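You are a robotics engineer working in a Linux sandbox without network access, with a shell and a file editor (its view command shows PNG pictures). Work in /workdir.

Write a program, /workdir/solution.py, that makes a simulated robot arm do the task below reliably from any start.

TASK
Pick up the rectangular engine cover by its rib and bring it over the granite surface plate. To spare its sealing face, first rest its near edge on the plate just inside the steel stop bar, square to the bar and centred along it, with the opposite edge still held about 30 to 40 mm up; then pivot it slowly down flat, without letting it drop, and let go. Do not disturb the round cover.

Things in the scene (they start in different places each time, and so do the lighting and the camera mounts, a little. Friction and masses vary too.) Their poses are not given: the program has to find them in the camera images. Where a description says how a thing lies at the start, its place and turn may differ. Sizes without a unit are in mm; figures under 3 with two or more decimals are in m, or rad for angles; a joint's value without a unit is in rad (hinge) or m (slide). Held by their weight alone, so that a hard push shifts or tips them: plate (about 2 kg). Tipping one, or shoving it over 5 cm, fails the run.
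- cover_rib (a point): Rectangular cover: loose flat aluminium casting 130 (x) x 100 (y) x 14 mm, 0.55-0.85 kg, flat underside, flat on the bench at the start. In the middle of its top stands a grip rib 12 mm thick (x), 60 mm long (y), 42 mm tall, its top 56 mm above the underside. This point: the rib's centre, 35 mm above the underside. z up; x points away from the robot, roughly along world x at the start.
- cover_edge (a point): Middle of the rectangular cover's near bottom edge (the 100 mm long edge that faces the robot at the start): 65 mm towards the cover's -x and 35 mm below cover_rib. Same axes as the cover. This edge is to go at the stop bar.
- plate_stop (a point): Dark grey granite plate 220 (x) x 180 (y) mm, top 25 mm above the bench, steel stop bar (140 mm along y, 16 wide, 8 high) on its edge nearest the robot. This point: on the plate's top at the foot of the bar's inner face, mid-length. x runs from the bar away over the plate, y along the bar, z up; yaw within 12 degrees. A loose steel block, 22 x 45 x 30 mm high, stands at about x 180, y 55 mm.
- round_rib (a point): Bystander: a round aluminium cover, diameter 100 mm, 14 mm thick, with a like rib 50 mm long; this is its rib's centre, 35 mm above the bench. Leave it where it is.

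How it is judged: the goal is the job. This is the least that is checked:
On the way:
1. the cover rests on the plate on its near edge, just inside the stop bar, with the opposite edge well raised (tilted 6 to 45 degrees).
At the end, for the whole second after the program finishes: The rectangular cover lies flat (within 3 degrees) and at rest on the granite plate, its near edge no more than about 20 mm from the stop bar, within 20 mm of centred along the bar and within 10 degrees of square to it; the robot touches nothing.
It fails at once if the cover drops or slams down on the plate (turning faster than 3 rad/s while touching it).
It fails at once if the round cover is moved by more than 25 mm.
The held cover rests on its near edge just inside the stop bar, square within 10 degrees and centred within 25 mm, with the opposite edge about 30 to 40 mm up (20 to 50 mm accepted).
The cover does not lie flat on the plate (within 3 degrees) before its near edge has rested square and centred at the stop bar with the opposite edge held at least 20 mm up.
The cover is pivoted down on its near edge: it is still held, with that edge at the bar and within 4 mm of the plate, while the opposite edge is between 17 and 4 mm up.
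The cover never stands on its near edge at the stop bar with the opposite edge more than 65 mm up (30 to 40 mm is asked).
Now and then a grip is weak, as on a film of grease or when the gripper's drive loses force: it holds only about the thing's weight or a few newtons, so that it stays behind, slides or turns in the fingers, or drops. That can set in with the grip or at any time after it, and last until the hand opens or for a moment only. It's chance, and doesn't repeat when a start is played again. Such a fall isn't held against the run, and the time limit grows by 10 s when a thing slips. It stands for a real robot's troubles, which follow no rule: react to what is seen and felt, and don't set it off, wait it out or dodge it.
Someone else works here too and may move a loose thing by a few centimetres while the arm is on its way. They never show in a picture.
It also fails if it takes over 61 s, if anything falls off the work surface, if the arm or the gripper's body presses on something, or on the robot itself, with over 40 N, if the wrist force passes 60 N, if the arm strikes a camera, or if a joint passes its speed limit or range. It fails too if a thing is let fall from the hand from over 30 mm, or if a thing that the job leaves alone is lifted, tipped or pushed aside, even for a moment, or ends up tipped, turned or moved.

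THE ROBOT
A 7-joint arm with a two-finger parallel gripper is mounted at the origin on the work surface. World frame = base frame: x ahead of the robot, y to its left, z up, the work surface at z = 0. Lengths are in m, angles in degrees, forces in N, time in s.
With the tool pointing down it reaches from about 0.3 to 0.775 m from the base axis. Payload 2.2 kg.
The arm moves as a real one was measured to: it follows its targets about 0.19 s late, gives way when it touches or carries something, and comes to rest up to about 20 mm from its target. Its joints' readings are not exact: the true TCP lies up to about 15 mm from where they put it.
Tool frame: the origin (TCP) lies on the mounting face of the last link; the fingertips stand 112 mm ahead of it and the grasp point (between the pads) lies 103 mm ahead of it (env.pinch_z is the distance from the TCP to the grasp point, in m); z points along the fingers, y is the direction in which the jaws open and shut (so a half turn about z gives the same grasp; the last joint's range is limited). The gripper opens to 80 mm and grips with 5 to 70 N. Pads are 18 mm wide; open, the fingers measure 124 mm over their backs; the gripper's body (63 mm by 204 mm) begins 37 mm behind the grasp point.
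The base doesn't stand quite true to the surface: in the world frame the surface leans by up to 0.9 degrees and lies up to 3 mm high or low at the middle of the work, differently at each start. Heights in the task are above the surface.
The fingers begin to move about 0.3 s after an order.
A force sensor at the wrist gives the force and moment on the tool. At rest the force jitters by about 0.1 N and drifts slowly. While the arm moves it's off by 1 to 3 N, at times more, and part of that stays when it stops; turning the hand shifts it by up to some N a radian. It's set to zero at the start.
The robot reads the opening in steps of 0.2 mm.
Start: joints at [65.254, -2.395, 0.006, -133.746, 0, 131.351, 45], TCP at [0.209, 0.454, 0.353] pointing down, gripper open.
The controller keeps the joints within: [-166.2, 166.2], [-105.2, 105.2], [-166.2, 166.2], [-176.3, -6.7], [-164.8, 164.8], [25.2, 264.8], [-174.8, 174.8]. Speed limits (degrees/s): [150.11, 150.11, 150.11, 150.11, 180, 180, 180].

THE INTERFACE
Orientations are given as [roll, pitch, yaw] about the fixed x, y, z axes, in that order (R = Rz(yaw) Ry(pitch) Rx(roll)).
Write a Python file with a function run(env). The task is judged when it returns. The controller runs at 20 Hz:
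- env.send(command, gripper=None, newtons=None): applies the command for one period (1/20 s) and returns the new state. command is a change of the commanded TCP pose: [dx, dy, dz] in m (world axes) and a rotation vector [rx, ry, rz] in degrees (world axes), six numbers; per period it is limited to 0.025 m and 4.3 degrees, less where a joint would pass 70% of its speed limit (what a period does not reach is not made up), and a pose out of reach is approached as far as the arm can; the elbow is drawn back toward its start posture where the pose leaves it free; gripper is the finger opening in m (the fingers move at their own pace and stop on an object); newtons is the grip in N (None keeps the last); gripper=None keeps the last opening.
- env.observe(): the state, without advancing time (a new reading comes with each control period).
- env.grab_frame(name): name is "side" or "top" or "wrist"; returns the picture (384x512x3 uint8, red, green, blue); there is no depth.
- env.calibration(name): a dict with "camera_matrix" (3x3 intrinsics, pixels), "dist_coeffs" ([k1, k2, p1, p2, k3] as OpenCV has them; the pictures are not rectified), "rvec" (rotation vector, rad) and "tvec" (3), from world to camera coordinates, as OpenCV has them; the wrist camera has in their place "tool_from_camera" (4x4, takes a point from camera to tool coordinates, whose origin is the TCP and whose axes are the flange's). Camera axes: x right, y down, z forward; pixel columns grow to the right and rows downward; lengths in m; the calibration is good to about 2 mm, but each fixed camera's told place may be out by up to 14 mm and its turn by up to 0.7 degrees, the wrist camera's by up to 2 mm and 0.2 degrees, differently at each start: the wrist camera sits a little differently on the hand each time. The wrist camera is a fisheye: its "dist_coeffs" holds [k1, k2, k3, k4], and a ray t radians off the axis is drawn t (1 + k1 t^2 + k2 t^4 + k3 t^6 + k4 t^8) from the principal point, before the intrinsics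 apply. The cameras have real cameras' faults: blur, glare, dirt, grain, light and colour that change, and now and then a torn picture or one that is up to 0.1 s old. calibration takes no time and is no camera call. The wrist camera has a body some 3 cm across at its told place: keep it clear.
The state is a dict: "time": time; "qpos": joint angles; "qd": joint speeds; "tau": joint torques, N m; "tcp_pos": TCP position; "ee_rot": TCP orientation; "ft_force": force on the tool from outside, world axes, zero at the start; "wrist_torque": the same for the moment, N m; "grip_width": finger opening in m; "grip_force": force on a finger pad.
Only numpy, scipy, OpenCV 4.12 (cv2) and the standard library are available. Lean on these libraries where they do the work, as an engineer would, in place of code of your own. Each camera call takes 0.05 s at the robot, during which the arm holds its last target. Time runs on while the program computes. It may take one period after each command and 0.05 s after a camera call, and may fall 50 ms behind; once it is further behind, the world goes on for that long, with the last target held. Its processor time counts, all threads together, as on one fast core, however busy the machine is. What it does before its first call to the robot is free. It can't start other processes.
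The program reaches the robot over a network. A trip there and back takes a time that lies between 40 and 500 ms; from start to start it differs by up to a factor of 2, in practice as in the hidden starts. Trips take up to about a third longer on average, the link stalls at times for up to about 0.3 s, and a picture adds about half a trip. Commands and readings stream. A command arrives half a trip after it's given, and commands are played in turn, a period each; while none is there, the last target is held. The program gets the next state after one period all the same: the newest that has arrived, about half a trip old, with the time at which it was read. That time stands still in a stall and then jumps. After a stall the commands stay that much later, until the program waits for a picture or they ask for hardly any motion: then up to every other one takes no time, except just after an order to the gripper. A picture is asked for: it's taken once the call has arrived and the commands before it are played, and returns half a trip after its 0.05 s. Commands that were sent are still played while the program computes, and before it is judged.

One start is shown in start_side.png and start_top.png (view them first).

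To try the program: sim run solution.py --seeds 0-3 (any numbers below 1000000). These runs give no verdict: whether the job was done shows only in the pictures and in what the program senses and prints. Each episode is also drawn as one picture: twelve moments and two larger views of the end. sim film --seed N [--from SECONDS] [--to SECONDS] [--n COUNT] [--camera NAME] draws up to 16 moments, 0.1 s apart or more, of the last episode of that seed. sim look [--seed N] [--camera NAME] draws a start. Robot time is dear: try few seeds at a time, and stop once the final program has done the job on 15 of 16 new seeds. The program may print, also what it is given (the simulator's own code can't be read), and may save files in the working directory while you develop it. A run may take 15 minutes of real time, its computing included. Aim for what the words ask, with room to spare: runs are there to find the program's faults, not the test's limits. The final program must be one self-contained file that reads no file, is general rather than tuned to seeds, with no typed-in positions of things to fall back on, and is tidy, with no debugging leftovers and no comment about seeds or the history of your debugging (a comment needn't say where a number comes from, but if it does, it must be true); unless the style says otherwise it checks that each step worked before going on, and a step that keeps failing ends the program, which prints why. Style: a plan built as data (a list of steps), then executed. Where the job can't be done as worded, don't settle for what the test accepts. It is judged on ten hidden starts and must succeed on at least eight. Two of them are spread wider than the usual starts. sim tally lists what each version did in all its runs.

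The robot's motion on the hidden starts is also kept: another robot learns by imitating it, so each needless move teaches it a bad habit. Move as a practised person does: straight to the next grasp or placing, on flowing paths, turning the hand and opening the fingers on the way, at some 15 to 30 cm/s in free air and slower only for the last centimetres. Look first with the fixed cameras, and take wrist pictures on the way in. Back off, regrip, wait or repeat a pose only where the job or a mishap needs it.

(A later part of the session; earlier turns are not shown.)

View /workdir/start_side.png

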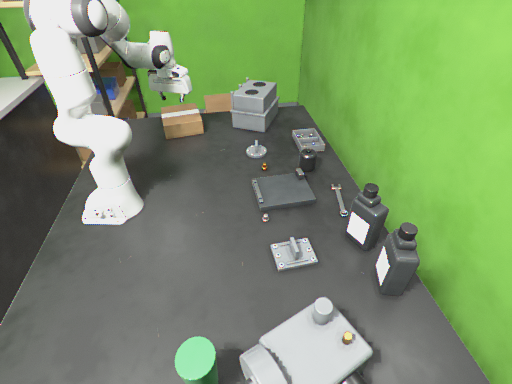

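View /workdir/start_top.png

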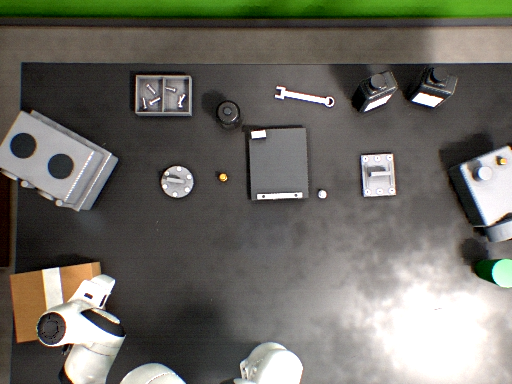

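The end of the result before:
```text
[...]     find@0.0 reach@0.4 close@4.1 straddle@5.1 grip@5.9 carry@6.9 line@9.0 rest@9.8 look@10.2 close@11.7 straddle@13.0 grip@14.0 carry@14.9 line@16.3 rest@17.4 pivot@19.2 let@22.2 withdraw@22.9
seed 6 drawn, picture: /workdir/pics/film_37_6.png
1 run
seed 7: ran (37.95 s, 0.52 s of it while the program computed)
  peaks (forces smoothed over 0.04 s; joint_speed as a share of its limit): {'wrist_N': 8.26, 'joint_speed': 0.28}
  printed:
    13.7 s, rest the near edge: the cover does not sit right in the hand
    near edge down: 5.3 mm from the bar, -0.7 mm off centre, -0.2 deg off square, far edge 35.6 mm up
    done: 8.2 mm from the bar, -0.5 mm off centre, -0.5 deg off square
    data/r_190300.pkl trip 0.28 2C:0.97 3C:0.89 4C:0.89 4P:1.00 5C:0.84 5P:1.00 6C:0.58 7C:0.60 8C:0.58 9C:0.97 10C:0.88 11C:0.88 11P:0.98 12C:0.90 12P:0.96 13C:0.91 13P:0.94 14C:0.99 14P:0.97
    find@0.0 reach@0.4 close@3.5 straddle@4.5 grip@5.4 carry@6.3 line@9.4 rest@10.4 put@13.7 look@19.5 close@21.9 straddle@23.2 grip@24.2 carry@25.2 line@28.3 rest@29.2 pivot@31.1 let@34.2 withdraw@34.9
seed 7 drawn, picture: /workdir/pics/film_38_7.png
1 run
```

```bash
cd /workdir; python3 show.py 104918 7.3 11.5 2 | cut -c1-200; cp m.png m2.png; python3 show.py 190300 10.3 20 3 | cut -c1-200
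```

View /workdir/m.png

View /workdir/m2.png

```text
 7.35 z 117 e   39.0  -65.9  -12.3    1.3    2.9   -2.9 |tr    3.9   19.4   -0.6 |F    1.4   -1.6   -5.3 |M  -22.4   -8.2 |g   11.6   64.9 |ed  164.1 -191.9   49.1    0.6    2.5  -11.8
 7.43 z 125 e   38.6  -68.9   -6.5    1.4    4.0   -3.1 |tr    3.6   19.6   -0.6 |F    0.5   -1.4   -5.3 |M   -8.0   13.5 |g   11.6   64.9 |ed  154.2 -176.9   61.2    0.6    3.1  -10.9
 7.55 z 130 e   34.0  -61.1   -4.4    1.3    4.5   -2.9 |tr    3.4   19.6   -0.6 |F   -1.0   -0.4   -6.4 |M    7.6   18.9 |g   11.6   64.9 |ed  140.7 -158.4   67.1    0.4    3.6   -9.8
 7.65 z 131 e   31.1  -57.4   -6.1    1.1    4.8   -2.8 |tr    3.1   19.4   -0.6 |F    0.1    0.0   -7.4 |M   12.6   27.5 |g   11.6   64.9 |ed  124.8 -135.4   68.5    0.2    4.6   -8.5
 7.74 z 131 e   29.0  -55.3   -7.2    0.9    4.9   -2.7 |tr    2.9   19.3   -0.6 |F   -0.2    0.7   -8.2 |M   15.1   34.8 |g   11.6   64.9 |ed  111.0 -115.4   67.6    0.0    5.7   -7.2
 7.84 z 132 e   26.0  -50.6   -6.6    0.6    4.7   -2.4 |tr    2.7   19.5   -0.7 |F   -0.6   -0.7   -8.0 |M   14.7   40.2 |g   11.6   64.9 |ed   98.5  -97.0   66.8   -0.2    7.0   -5.9
 7.95 z 134 e   22.2  -43.5   -4.4    0.4    4.3   -2.1 |tr    2.6   19.9   -0.7 |F    0.1    0.6   -8.0 |M   23.0   49.9 |g   11.6   64.9 |ed   86.1  -78.3   67.0   -0.4    8.4   -4.7
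-- grip 0.016
 8.04 z 136 e   19.6  -39.1   -1.7    0.2    4.0   -1.8 |tr    2.4   20.4   -0.7 |F    0.4    1.5   -7.6 |M   23.4   55.1 |g   11.6   64.9 |ed   75.6  -62.3   67.7   -0.5    9.6   -3.6
 8.10 z 137 e   19.1  -39.4    0.6    0.2    4.0   -1.9 |tr    2.3   20.7   -0.8 |F   -0.4    0.6   -7.6 |M   26.0   59.7 |g   11.6   64.9 |ed   66.8  -49.0   68.3   -0.6   10.6   -2.7
 8.25 z 138 e   12.6  -25.6    3.3   -0.1    3.1   -1.1 |tr    2.2   20.9   -0.8 |F   -0.0    1.6   -7.3 |M   26.9   66.3 |g   11.6   64.9 |ed   66.1  -47.9   68.4   -0.6   10.7   -2.6
 8.35 z 138 e    9.6  -20.5    4.2   -0.2    2.9   -1.0 |tr    2.0   21.0   -0.8 |F   -0.3    1.5   -7.5 |M   36.0   74.1 |g   11.8   30.0 |ed   50.3  -24.4   68.1   -0.7   12.4   -1.1
-- grip 0.0
 8.45 z 141 e    9.3  -16.0    7.4   -0.0    2.3   -0.7 |tr    1.9   20.8   -0.9 |F    0.3    0.3   -0.7 |M    8.8   35.0 |g   15.3    0.0 |ed   45.5  -16.8   67.9   -0.6   12.9   -0.7
== look for the cover again
-- pic
-- grip 0.055
 9.05 z 148 e    4.6    2.3    6.3   -0.2   -0.1    0.2 |tr    1.3    3.5   -0.9 |F   -0.3   -0.2   -0.1 |M    3.5   42.4 |g    1.1    0.0 |ed   38.9    2.7   74.9   -0.2   15.6    0.3
 9.15 z 148 e    3.9    5.2   -6.1   -0.5   -1.4    0.3 |tr    0.7    2.3   -1.0 |F    0.2    0.2    1.2 |M    7.6   36.0 |g    0.5    0.0 |ed   39.5    2.1   75.0   -0.2   15.6    0.3
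 9.24 z 146 e    0.4   11.8  -19.0   -1.0   -4.1    0.4 |tr    0.3    1.6   -1.0 |F   -0.6   -0.3    0.2 |M    3.4   42.5 |g    0.5    0.0 |ed   39.3    1.1   73.7   -0.2   15.8    0.3
 9.28 z 145 e   -2.6   19.4  -25.3   -1.6   -6.8    0.5 |tr    0.0    1.5   -0.9 |F   -1.2   -0.7   -0.5 |M   -3.3   49.6 |g    0.5    0.0 |ed   37.5   -0.7   71.6   -0.2   15.6    0.2
 9.45 z 148 e   -4.5   23.2  -25.2   -1.0   -7.7   -0.8 |tr    0.0    1.5   -0.9 |F   -1.2    0.7   -1.2 |M   10.5   41.2 |g    8.2    0.0 |ed   37.5   -0.7   71.6   -0.2   15.6    0.2
 9.55 z 155 e   -4.3   22.7  -19.7   -1.0   -8.2   -0.9 |tr   -0.1    1.9   -0.9 |F    0.1   -0.2   -0.1 |M    1.9   28.3 |g   17.8    0.0 |ed   36.9   -5.3   79.9    0.6   12.9   -1.5
 9.64 z 160 e   -4.3   21.6  -14.5   -1.2   -8.6   -1.0 |tr   -0.1    2.6   -0.8 |F   -0.3   -0.3    0.3 |M    2.9   27.3 |g   26.9    0.0 |ed   39.6  -11.1   88.2    0.7   11.8   -1.6
 9.75 z 165 e   -4.7   17.5  -10.0   -1.1   -7.6   -1.2 |tr   -0.1    3.6   -0.6 |F    0.0   -0.7    0.1 |M    0.7   25.0 |g   37.9    0.0 |ed   39.7  -17.4   95.1    0.6    9.9   -1.8
 9.85 z 168 e   -4.0   12.4   -6.8   -1.0   -6.2   -1.1 |tr    0.1    4.9   -0.4 |F   -0.1   -0.6    0.7 |M   -2.1   19.6 |g   47.9    0.0 |ed   40.2  -23.8  100.6    0.5    8.0   -1.9
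 9.95 z 171 e   -2.9    6.7   -4.3   -0.8   -4.7   -1.1 |tr    0.3    6.1   -0.1 |F   -0.2   -0.3   -0.3 |M   -2.9   10.4 |g   54.1    0.0 |ed   41.7  -31.2  106.0    0.2    5.8   -1.8
10.05 z 173 e   -1.9    1.7   -1.8   -0.7   -3.3   -1.0 |tr    0.5    7.0    0.2 |F   -0.0   -0.3    0.6 |M   -3.0    7.5 |g   55.0    0.0 |ed   42.8  -36.6  110.0    0.1    4.2   -1.8
== close in on the rib
-- pic
10.43 z 179 e   -1.1   -7.9    7.2   -0.3   -0.5   -0.7 |tr    0.6    6.9    0.4 |F    0.1    0.1   -0.2 |M   -2.2    0.4 |g   55.0    0.0 |ed   44.3  -45.8  121.1   -0.1    0.7   -1.2
10.53 z 179 e   -2.4  -14.3   13.8   -0.4   -0.3   -1.0 |tr    0.7    6.4    0.5 |F    0.3   -0.0   -0.3 |M   -4.1    0.3 |g   55.0    0.0 |ed   44.1  -45.6  121.6   -0.1    0.6   -1.2
10.63 z 179 e   -4.4  -20.6   23.0   -0.6   -0.0   -1.3 |tr    0.8    6.0    0.6 |F    0.3   -0.4    0.4 |M   -7.4   -0.8 |g   55.0    0.0 |ed   43.5  -44.7  121.5   -0.1    0.5   -1.1
10.74 z 176 e   -7.2  -22.7   30.9   -0.7    0.5   -1.2 |tr    0.9    5.7    0.6 |F    0.1   -0.1    0.5 |M   -7.5    0.6 |g   55.0    0.0 |ed   41.4  -42.1  120.0   -0.1    0.3   -0.8
10.84 z 170 e   -8.7  -20.7   35.5   -0.7    0.8   -0.9 |tr    1.1    5.4    0.6 |F   -0.2   -0.2    0.2 |M   -5.1    3.0 |g   55.0    0.0 |ed   39.1  -38.8  116.9   -0.1   -0.0   -0.4
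10.92 z 164 e   -8.6  -17.8   37.8   -0.6    0.9   -0.6 |tr    1.5    5.2    0.6 |F   -0.4    0.0    1.1 |M   -3.4    1.5 |g   55.0    0.0 |ed   37.5  -32.2  108.9   -0.0   -0.2    0.2
11.04 z 150 e   -7.5  -11.9   30.7   -0.5    0.9   -0.1 |tr    1.9    4.8    0.6 |F    0.1    0.2    1.2 |M   -3.0   -1.8 |g   55.0    0.0 |ed   37.3  -26.8   98.8    0.1   -0.2    0.7
11.13 z 140 e   -6.5   -9.0   24.6   -0.4    0.9    0.1 |tr    2.3    4.5    0.5 |F   -0.0    0.2    0.1 |M   -3.6    1.6 |g   55.0    0.0 |ed   37.5  -23.4   89.2    0.2   -0.2    1.0
== straddle the rib
-- pic
11.40 z 119 e   -3.6   -5.9    7.1   -0.2    0.8    0.3 |tr    2.9    4.2    0.5 |F   -0.0    0.2   -0.8 |M   -4.1   -0.6 |g   55.0    0.0 |ed   39.7  -18.5   63.6    0.3   -0.2    1.3
2 reach over C 1.00 [580.0 -48.7  -0.4] [  0.2  -0.1 -24.5] inhand [  19.5   11.4 -155.6] [ 0.8 -0.3  1.1]
3 close in o C 0.99 [580.2 -48.3   4.1] [  0.1  -0.2 -24.4] inhand [  3.2   2.9 -82.0] [ 0.4 -0.3  0.3]
4 carry it o C 0.45 [507.4 202.8 120.6] [ 17.1 -14.9 -10.2] inhand [ -1.4   7.0 -29.7] [17.4  0.5  0.4]
6 look for t C 0.99 [508.9 185.4  29.9] [ 0.8 -0.6 -9.8] inhand [  -4.8   37.2 -147.8] [0.9 0.6 2.4]
7 close in o C 0.98 [509.5 185.1  29.9] [ 0.3 -0.6 -9.7] inhand [  4.2   6.6 -90.7] [ 0.0 -0.8 -0.2]
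8 carry it o C 0.96 [502.8 197.5 105.0] [ -1.3 -13.3 -10.5] inhand [  3.1  -1.6 -33.4] [0.2 0.9 0.1]
8 carry it o P 1.00 [412.9 209.2  24.9] [-0.2  0.1 -9.9]
9 line up wi C 0.96 [480.3 194.0  75.5] [ -0.5 -15.4  -9.9] inhand [  1.8  -1.6 -30.9] [ 0.2 -0.3  0.0]
9 line up wi P 0.90 [413.4 210.4  23.3] [ 0.1 -0.7 -9.8]
10 rest the n C 0.83 [480.6 199.6  47.6] [  0.3 -16.9  -9.5] inhand [ -0.7  -1.7 -33.8] [ 0.1 -0.1  0.2]
10 rest the n P 0.95 [414.4 210.3  27.5] [ 0.2 -0.7 -9.5]
11 withdraw a C 0.96 [484.5 198.0  30.1] [ 0.2 -0.3 -9.6] inhand [  -8.1   -4.1 -111.7] [0.2 0.2 0.0]
11 withdraw a P 0.94 [414.1 208.2  28.8] [-0.2 -0.6 -9.9]
== rest the near edge
-- pic
-- grip 0.0
10.49 z  95 e    0.3   -0.6    3.3    1.2    0.7   -0.0 |tr    6.8   15.5   -1.5 |F   -0.4    0.5   -7.3 |M  -19.2   80.9 |g   11.6   64.9 |ed    9.5   -2.6   27.3    1.5   15.1   -0.3
10.64 z  94 e    3.0   -1.0    8.6    1.2    0.7    0.0 |tr    7.1   15.7   -1.7 |F   -0.4    0.3   -6.4 |M  -19.3   77.2 |g   12.0    5.0 |ed    9.9   -2.0   24.7    1.5   15.1   -0.3
10.79 z  94 e    6.3   -2.1   14.0    1.0    0.3    0.0 |tr    7.0   15.7   -1.9 |F   -0.3    0.0   -5.9 |M  -17.6   77.3 |g   12.0    5.0 |ed   11.5   -2.3   24.6    1.2   15.3   -0.3
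10.94 z  90 e    6.7   -2.1   12.9    0.7    0.0   -0.0 |tr    6.4   15.3   -2.0 |F    0.2    0.2   -6.4 |M  -15.3   74.2 |g   12.0    5.0 |ed   12.3   -2.7   21.7    0.9   15.6   -0.2
11.08 z  83 e    4.9   -1.3    9.4    0.5   -0.1   -0.1 |tr    5.4   14.4   -2.0 |F   -0.2    0.5   -7.3 |M  -14.5   81.6 |g   12.0    5.0 |ed   10.9   -2.0   15.3    0.5   15.8   -0.2
11.24 z  77 e    2.5   -0.4    6.1    0.4   -0.2   -0.2 |tr    4.4   13.8   -2.0 |F   -0.4    0.1   -6.7 |M  -13.1   82.1 |g   12.0    5.0 |ed    8.7   -0.8    9.0    0.4   15.8   -0.2
11.37 z  74 e    1.2    0.0    5.7    0.3   -0.2   -0.2 |tr    3.7   13.6   -1.9 |F   -0.3    0.2   -7.1 |M  -14.5   82.0 |g   12.0    5.0 |ed    6.9    0.1    4.1    0.3   15.8   -0.3
11.37 z  74 e    1.3    0.1    8.7    0.3   -0.2   -0.2 |tr    3.6   13.6   -1.9 |F   -0.3    0.2   -7.1 |M  -14.5   82.0 |g   12.0    5.0 |ed    6.6    0.2    3.6    0.3   15.9   -0.3
11.69 z  71 e    0.8    0.4    8.9    0.3   -0.4   -0.3 |tr    3.5   13.5   -1.9 |F   -0.0   -0.0   -5.2 |M  -12.5   77.0 |g   12.6    5.1 |ed    6.2    0.6    0.6    0.2   16.1   -0.4
11.84 z  71 e    0.9    0.4   11.8    0.3   -0.5   -0.3 |tr    3.3   12.7   -1.7 |F    0.3   -0.3   -5.0 |M  -10.8   77.0 |g   12.6    5.1 |ed    6.4    0.6    0.4    0.2   16.1   -0.4
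11.93 z  70 e    1.1    0.5   14.5    0.2   -0.5   -0.2 |tr    3.1   11.1   -1.6 |F    0.5    0.1   -4.7 |M   -8.8   72.5 |g   12.7    5.1 |ed    6.5    0.5    0.0    0.2   16.1   -0.3
12.12 z  68 e    0.9    0.7   14.6    0.1   -0.5   -0.1 |tr    2.9    9.7   -1.5 |F    0.3    0.1   -4.3 |M  -11.0   72.0 |g   13.7    5.3 |ed    6.5    0.5   -1.8    0.1   16.1   -0.1
12.28 z  65 e    1.8    1.2   15.4   -0.1   -0.6    0.1 |tr    2.6    7.4   -1.4 |F    2.4    0.0   -2.9 |M  -12.3   29.6 |g   14.2    5.9 |ed    7.0    0.6   -4.6   -0.1   16.2    0.1
12.40 z  64 e    2.4    1.5   13.9   -0.3   -0.7    0.2 |tr    2.1    4.7   -1.2 |F    2.5   -0.2   -2.3 |M  -18.2    8.8 |g   14.7    6.1 |ed    7.7    0.5   -6.0   -0.3   16.2    0.3
12.59 z  61 e    3.5    2.1   10.6   -0.6   -0.8    0.4 |tr    1.3    2.4   -1.0 |F    4.1   -0.2   -2.5 |M  -22.0  -21.8 |g   15.7    6.2 |ed    8.8    0.4   -8.8   -0.7   16.3    0.5
== put the cover back
-- pic
13.93 z  57 e    3.3    2.2   -0.7   -0.7   -0.8    0.7 |tr    0.4    0.5   -0.8 |F    1.8    2.5    4.1 |M   42.8  -13.6 |g   16.6    5.1 |ed    9.2    0.5  -13.8   -0.9   16.3    1.0
14.07 z  57 e    3.2   -0.1  -19.3   -0.7   -0.9    0.8 |tr   -0.3   -0.5   -0.6 |F    2.1    2.6    4.2 |M   45.9  -17.7 |g   16.6    5.1 |ed    9.2    0.5  -13.8   -0.9   16.3    1.0
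14.23 z  57 e    2.6  -13.7  -45.4   -0.8   -1.3    1.0 |tr   -0.8   -0.7   -0.5 |F    2.9    2.1   -0.7 |M   34.8  -11.6 |g   16.6    5.2 |ed    9.2    0.3  -13.8   -0.9   16.3    1.0
14.38 z  58 e    1.0  -47.0  -54.5   -0.7   -2.2    1.5 |tr   -1.0   -0.6   -0.4 |F    0.4    0.4   -6.5 |M   -7.3   67.1 |g   16.4    4.8 |ed    9.3   -0.3  -13.2   -1.0   16.3    1.2
14.53 z  67 e   -0.8  -80.7  -44.9   -0.4   -2.9    1.8 |tr   -1.1   -0.1   -0.4 |F   -1.1   -0.7   -8.4 |M  -30.7   91.9 |g   13.7    4.8 |ed    8.9    0.6   -6.8   -0.7   15.9    1.1
14.68 z  85 e    0.6  -97.5  -27.1   -0.1   -3.4    1.8 |tr   -1.1    0.5   -0.4 |F   -1.2   -1.8   -5.4 |M  -41.5   81.0 |g   12.2    5.0 |ed   11.7   11.6   10.6   -0.5   15.5    0.7
14.83 z  92 e    3.6  -92.8  -20.0    0.6   -3.2    2.2 |tr   -1.2    1.9   -0.4 |F    0.4    0.9   -6.2 |M  -15.5   55.7 |g   12.0    5.0 |ed   20.3   45.6   22.8    0.1   14.6    0.4
14.97 z  92 e    3.9  -88.6  -20.1    1.3   -2.6    2.5 |tr   -1.4    4.7   -0.3 |F   -0.5    0.3   -5.4 |M   -6.1   62.9 |g   12.0    5.0 |ed   28.0   88.0   26.1    1.1   13.0    0.2
15.10 z  91 e    2.4  -89.1  -20.3    1.5   -2.2    2.6 |tr   -1.6    7.7   -0.3 |F    0.2    1.1   -6.0 |M   -5.5   51.8 |g   12.0    5.0 |ed   32.8  129.2   27.7    1.6   11.1   -0.1
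15.22 z  93 e    0.6  -98.1  -18.2    1.5   -2.2    2.7 |tr   -1.7   10.8   -0.3 |F    0.6    0.4   -6.8 |M  -13.2   48.5 |g   12.0    5.0 |ed   35.9  158.4   31.0    1.7    9.9   -0.4
15.42 z  99 e    0.2  -88.4  -12.1    1.0   -2.0    2.4 |tr   -1.8   13.8   -0.3 |F   -0.4    0.6   -6.8 |M  -14.4   42.2 |g   12.0    5.0 |ed   41.3  197.5   37.7    1.3    8.7   -1.0
15.58 z 103 e    0.4  -84.7   -7.4    0.7   -2.4    2.3 |tr   -1.9   16.4   -0.3 |F   -1.0   -0.4   -7.9 |M   -9.2   35.4 |g   12.0    5.0 |ed   47.6  234.6   43.0    1.0    7.9   -1.4
15.72 z 105 e   -0.1  -85.8   -3.6    0.6   -2.7    2.2 |tr   -2.0   18.1   -0.3 |F    1.1   -0.4   -7.7 |M   -7.4   31.5 |g   12.0    5.0 |ed   53.6  270.1   47.0    0.8    7.2   -1.9
15.88 z 107 e   -0.8  -77.9    0.4    0.6   -2.5    2.1 |tr   -2.1   19.3   -0.3 |F   -0.4    0.9   -6.4 |M   -2.7   25.7 |g   12.0    5.0 |ed   58.7  306.7   50.7    0.9    6.1   -2.3
16.03 z 108 e   -2.1  -67.4    3.3    0.6   -2.2    1.9 |tr   -2.1   20.0   -0.3 |F   -1.1    1.1   -5.4 |M    0.2   16.1 |g   12.0    5.0 |ed   62.9  339.1   53.4    0.9    5.1   -2.7
16.18 z 107 e   -5.4  -54.4    4.8    0.6   -1.8    1.7 |tr   -2.1   20.2   -0.3 |F    0.3    0.9   -6.8 |M    5.3   11.7 |g   12.0    5.0 |ed   65.8  375.9   54.6    0.9    3.9   -3.1
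16.32 z 106 e   -9.0  -43.3    6.5    0.5   -1.4    1.5 |tr   -2.0   20.2   -0.3 |F   -0.6    0.4   -7.4 |M    5.8   12.0 |g   12.0    5.0 |ed   66.3  407.5   54.6    0.8    2.9   -3.5
16.48 z 106 e  -11.1  -30.6    9.6    0.4   -1.0    1.3 |tr   -1.8   19.9   -0.3 |F    0.2    0.6   -6.2 |M    4.6    6.1 |g   12.0    5.0 |ed   66.9  430.6   55.9    0.8    2.2   -3.8
16.63 z 107 e  -11.8  -19.6   11.6    0.3   -0.7    1.1 |tr   -1.2   18.8   -0.3 |F    0.2    0.8   -6.3 |M    3.2    4.4 |g   12.0    5.0 |ed   68.1  447.7   57.7    0.7    1.7   -4.1
16.79 z 105 e  -11.2   -8.5   14.1    0.3   -0.4    0.8 |tr   -0.2   16.9   -0.2 |F    0.2    0.4   -6.7 |M    3.0    0.4 |g   12.0    5.0 |ed   69.9  460.0   57.3    0.7    1.3   -4.3
16.92 z 102 e  -10.4   -3.1   15.3    0.3   -0.2    0.7 |tr    1.4   14.9   -0.2 |F   -0.8    0.7   -6.7 |M    4.4   -1.7 |g   12.0    5.0 |ed   71.6  467.3   54.8    0.7    1.1   -4.5
17.07 z  96 e   -9.6   -0.7   14.1    0.3    0.2    0.6 |tr    3.6   13.2   -0.2 |F    0.1    0.8   -6.7 |M    0.4   -1.4 |g   12.0    5.0 |ed   72.8  471.2   50.0    0.7    0.8   -4.6
17.24 z  89 e   -8.4   -0.8   11.5    0.3    0.6    0.4 |tr    6.3   11.9   -0.2 |F    0.2    0.3   -6.5 |M   -2.7   -3.4 |g   12.0    5.0 |ed   73.5  471.7   44.6    0.7    0.4   -4.8
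17.36 z  84 e   -6.7   -0.9   11.3    0.2    0.8    0.2 |tr    8.6   11.2   -0.4 |F   -0.3    0.3   -6.7 |M   -1.8   -4.7 |g   12.0    5.0 |ed   75.3  471.5   38.1    0.6    0.0   -5.0
17.52 z  78 e   -3.8   -0.9    9.9    0.0    1.1    0.0 |tr   10.5   10.6   -0.6 |F   -0.2    0.1   -7.5 |M   -0.9   -8.2 |g   12.0    5.0 |ed   77.8  471.4   33.0    0.5   -0.2   -5.2
17.65 z  74 e   -2.1   -0.8   10.6   -0.1    1.1   -0.1 |tr   11.6   10.4   -0.9 |F    0.0    0.1   -7.1 |M   -0.6   -6.8 |g   12.0    5.0 |ed   80.0  471.3   28.4    0.4   -0.4   -5.3
17.79 z  70 e   -0.3   -0.6   10.8   -0.2    0.9   -0.1 |tr   12.1   10.2   -1.2 |F   -0.2    0.9   -7.2 |M   -0.1   -7.6 |g   12.0    5.0 |ed   82.0  471.3   24.0    0.3   -0.2   -5.4
17.98 z  64 e    0.9   -0.2    9.5   -0.2    0.6   -0.1 |tr   12.2    9.9   -1.5 |F    0.1    0.2   -6.6 |M    0.4   -2.9 |g   12.0    5.0 |ed   83.5  471.5   18.3    0.3    0.2   -5.3
18.13 z  59 e    1.3    0.0    9.0   -0.2    0.2   -0.0 |tr   12.0    9.7   -1.6 |F   -0.6    0.2   -7.3 |M   -0.2   -1.9 |g   12.0    5.0 |ed   84.1  471.7   13.5    0.3    0.5   -5.3
18.28 z  55 e    1.4    0.1    8.8   -0.2    0.0   -0.0 |tr   11.6    9.7   -1.7 |F   -0.1    0.2   -6.8 |M    0.0   -2.1 |g   12.0    5.0 |ed   84.5  471.8    9.0    0.3    0.7   -5.3
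18.43 z  50 e    1.1    0.0    9.0   -0.2   -0.0   -0.0 |tr   11.2    9.7   -1.7 |F   -0.3   -0.2   -6.6 |M   -0.5   -0.8 |g   12.0    5.0 |ed   84.4  471.8    3.7    0.3    0.8   -5.3
18.57 z  46 e    0.5   -0.2    9.1   -0.2   -0.1    0.0 |tr   10.9    9.7   -1.7 |F   -0.5    0.1   -6.9 |M    0.3   -0.1 |g   12.0    5.0 |ed   83.9  471.7   -0.7    0.2    0.9   -5.3
18.73 z  41 e   -0.3   -0.4    9.1   -0.2   -0.1    0.0 |tr   10.8    9.7   -1.7 |F   -1.1   -0.1   -4.9 |M  -11.6   14.1 |g   12.0    5.0 |ed   83.2  471.7   -5.1    0.2    0.9   -5.3
18.88 z  40 e    0.2   -0.5   11.8   -0.2   -0.2    0.0 |tr   10.9    9.7   -1.7 |F   -2.0    0.3    1.1 |M   -6.4   38.1 |g   12.0    5.0 |ed   83.1  471.6   -8.4    0.2    1.0   -5.3
19.04 z  40 e    0.9   -0.4   13.2   -0.2   -0.4    0.0 |tr   10.8    8.6   -1.6 |F   -1.1   -0.5   -0.7 |M   -5.2   23.5 |g   12.0    5.0 |ed   84.0  471.5   -8.6    0.2    1.1   -5.3
19.18 z  40 e    1.5   -0.3   13.2   -0.2   -0.5    0.0 |tr   10.6    7.9   -1.5 |F   -1.5   -0.4    2.2 |M   -6.8   36.1 |g   12.0    5.0 |ed   84.7  471.5   -8.8    0.2    1.3   -5.2
19.33 z  40 e    2.2   -0.2   13.2   -0.2   -0.6    0.0 |tr   10.1    8.5   -1.4 |F   -1.7   -0.2    3.3 |M   -7.9   39.9 |g   12.0    5.0 |ed   85.6  471.5   -9.0    0.2    1.4   -5.2
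19.48 z  40 e    2.3   -0.2   13.2   -0.2   -0.6    0.0 |tr    9.5   10.5   -1.2 |F   -1.7    0.1    3.3 |M   -8.1   39.3 |g   12.0    5.0 |ed   85.9  471.5   -9.0    0.2    1.4   -5.2
== look for the cover again
-- grip 0.055
19.63 z  40 e    0.0   -0.0    0.0    0.0   -0.0   -0.0 |tr    6.1    0.5   -0.3 |F   -1.6    0.1    2.2 |M   -7.0   35.4 |g   12.0    5.0 |ed   85.9  471.5   -9.0    0.2    1.4   -5.2
19.78 z  40 e    0.1    0.0    0.0    0.0   -0.0    0.0 |tr    6.1    0.5   -0.3 |F   -1.8    0.0    1.7 |M   -7.0   34.5 |g   12.0    5.0 |ed   85.9  471.5   -9.0    0.2    1.4   -5.2
19.93 z  40 e    0.1    0.0    0.0    0.0   -0.0    0.0 |tr    6.1    0.5   -0.3 |F   -1.5   -0.2    1.4 |M   -8.4   32.3 |g   12.0    5.0 |ed   85.9  471.5   -9.0    0.2    1.4   -5.2
2 reach over C 0.97 [569.4  76.5   3.3] [-0.1 -0.3  2.5] inhand [  11.1    7.4 -143.6] [ 0.6 -0.7  1.0]
3 close in o C 0.89 [570.6  76.2   6.9] [-0.3 -0.4  2.5] inhand [  3.0   1.7 -75.3] [ 0.2 -0.4 -0.1]
4 carry it o C 0.89 [ 577.0 -372.0  102.5] [ -0.3 -14.7   7.9] inhand [ -1.0   5.8 -27.7] [ 0.2  0.0 -0.1]
4 carry it o P 1.00 [ 487.5 -409.2   25.0] [-0.5  0.4  7.9]
5 line up wi C 0.84 [ 560.0 -397.4   75.3] [  0.8 -14.6   7.6] inhand [  0.6   2.0 -25.4] [ 0.2 -0.1 -0.1]
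5 line up wi P 1.00 [ 486.5 -405.5   25.1] [-0.7  0.5  7.7]
6 rest the n C 0.58 [ 564.1 -397.7   10.4] [ -3.6 -15.7   9.3] inhand [ -0.4  -2.5 -48.1] [-1.6  0.0  0.4]
7 rest the n C 0.60 [ 564.1 -397.5   10.0] [ -3.3 -15.6   9.3] inhand [ -0.5  -2.3 -48.5] [-1.4  0.1  0.4]
8 rest the n C 0.58 [ 564.3 -397.7    9.9] [ -3.6 -15.7   9.3] inhand [ -0.4  -2.5 -48.7] [-1.7  0.0  0.3]
9 look for t C 0.97 [571.9  72.8   7.5] [ 0.7 -0.7  2.7] inhand [  -6.6   21.9 -164.0] [ 1.4 -0.4  1.3]
10 close in o C 0.88 [573.7  74.7   6.6] [-0.7 -0.8  2.5] inhand [  9.9   1.7 -87.5] [-1.3 -1.0 -0.3]
11 carry it o C 0.88 [ 574.9 -383.8  101.6] [ -1.3 -14.4   7.2] inhand [ -1.1   5.5 -30.1] [0.7 0.1 0.2]
11 carry it o P 0.98 [ 485.6 -406.8   26.1] [-0.8  0.6  7.8]
12 line up wi C 0.90 [ 560.6 -396.9   74.6] [  0.1 -14.3   7.7] inhand [  1.2   0.9 -28.3] [ 0.8 -0.2  0.2]
12 line up wi P 0.96 [ 484.9 -405.0   24.9] [-0.5  0.3  7.6]
13 rest the n C 0.91 [ 552.3 -396.3   44.0] [ -0.8 -15.7   7.7] inhand [ -1.7   1.0 -31.4] [0.7 0.0 0.4]
13 rest the n P 0.94 [ 485.0 -404.6   26.3] [-0.7  0.2  7.7]
14 withdraw a C 0.99 [ 556.6 -396.6   28.6] [-0.2  0.1  7.0] inhand [  -5.1    7.4 -110.9] [1.5 0.7 0.4]
14 withdraw a P 0.97 [ 483.8 -405.1   28.2] [ 0.0 -0.3  7.4]
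```

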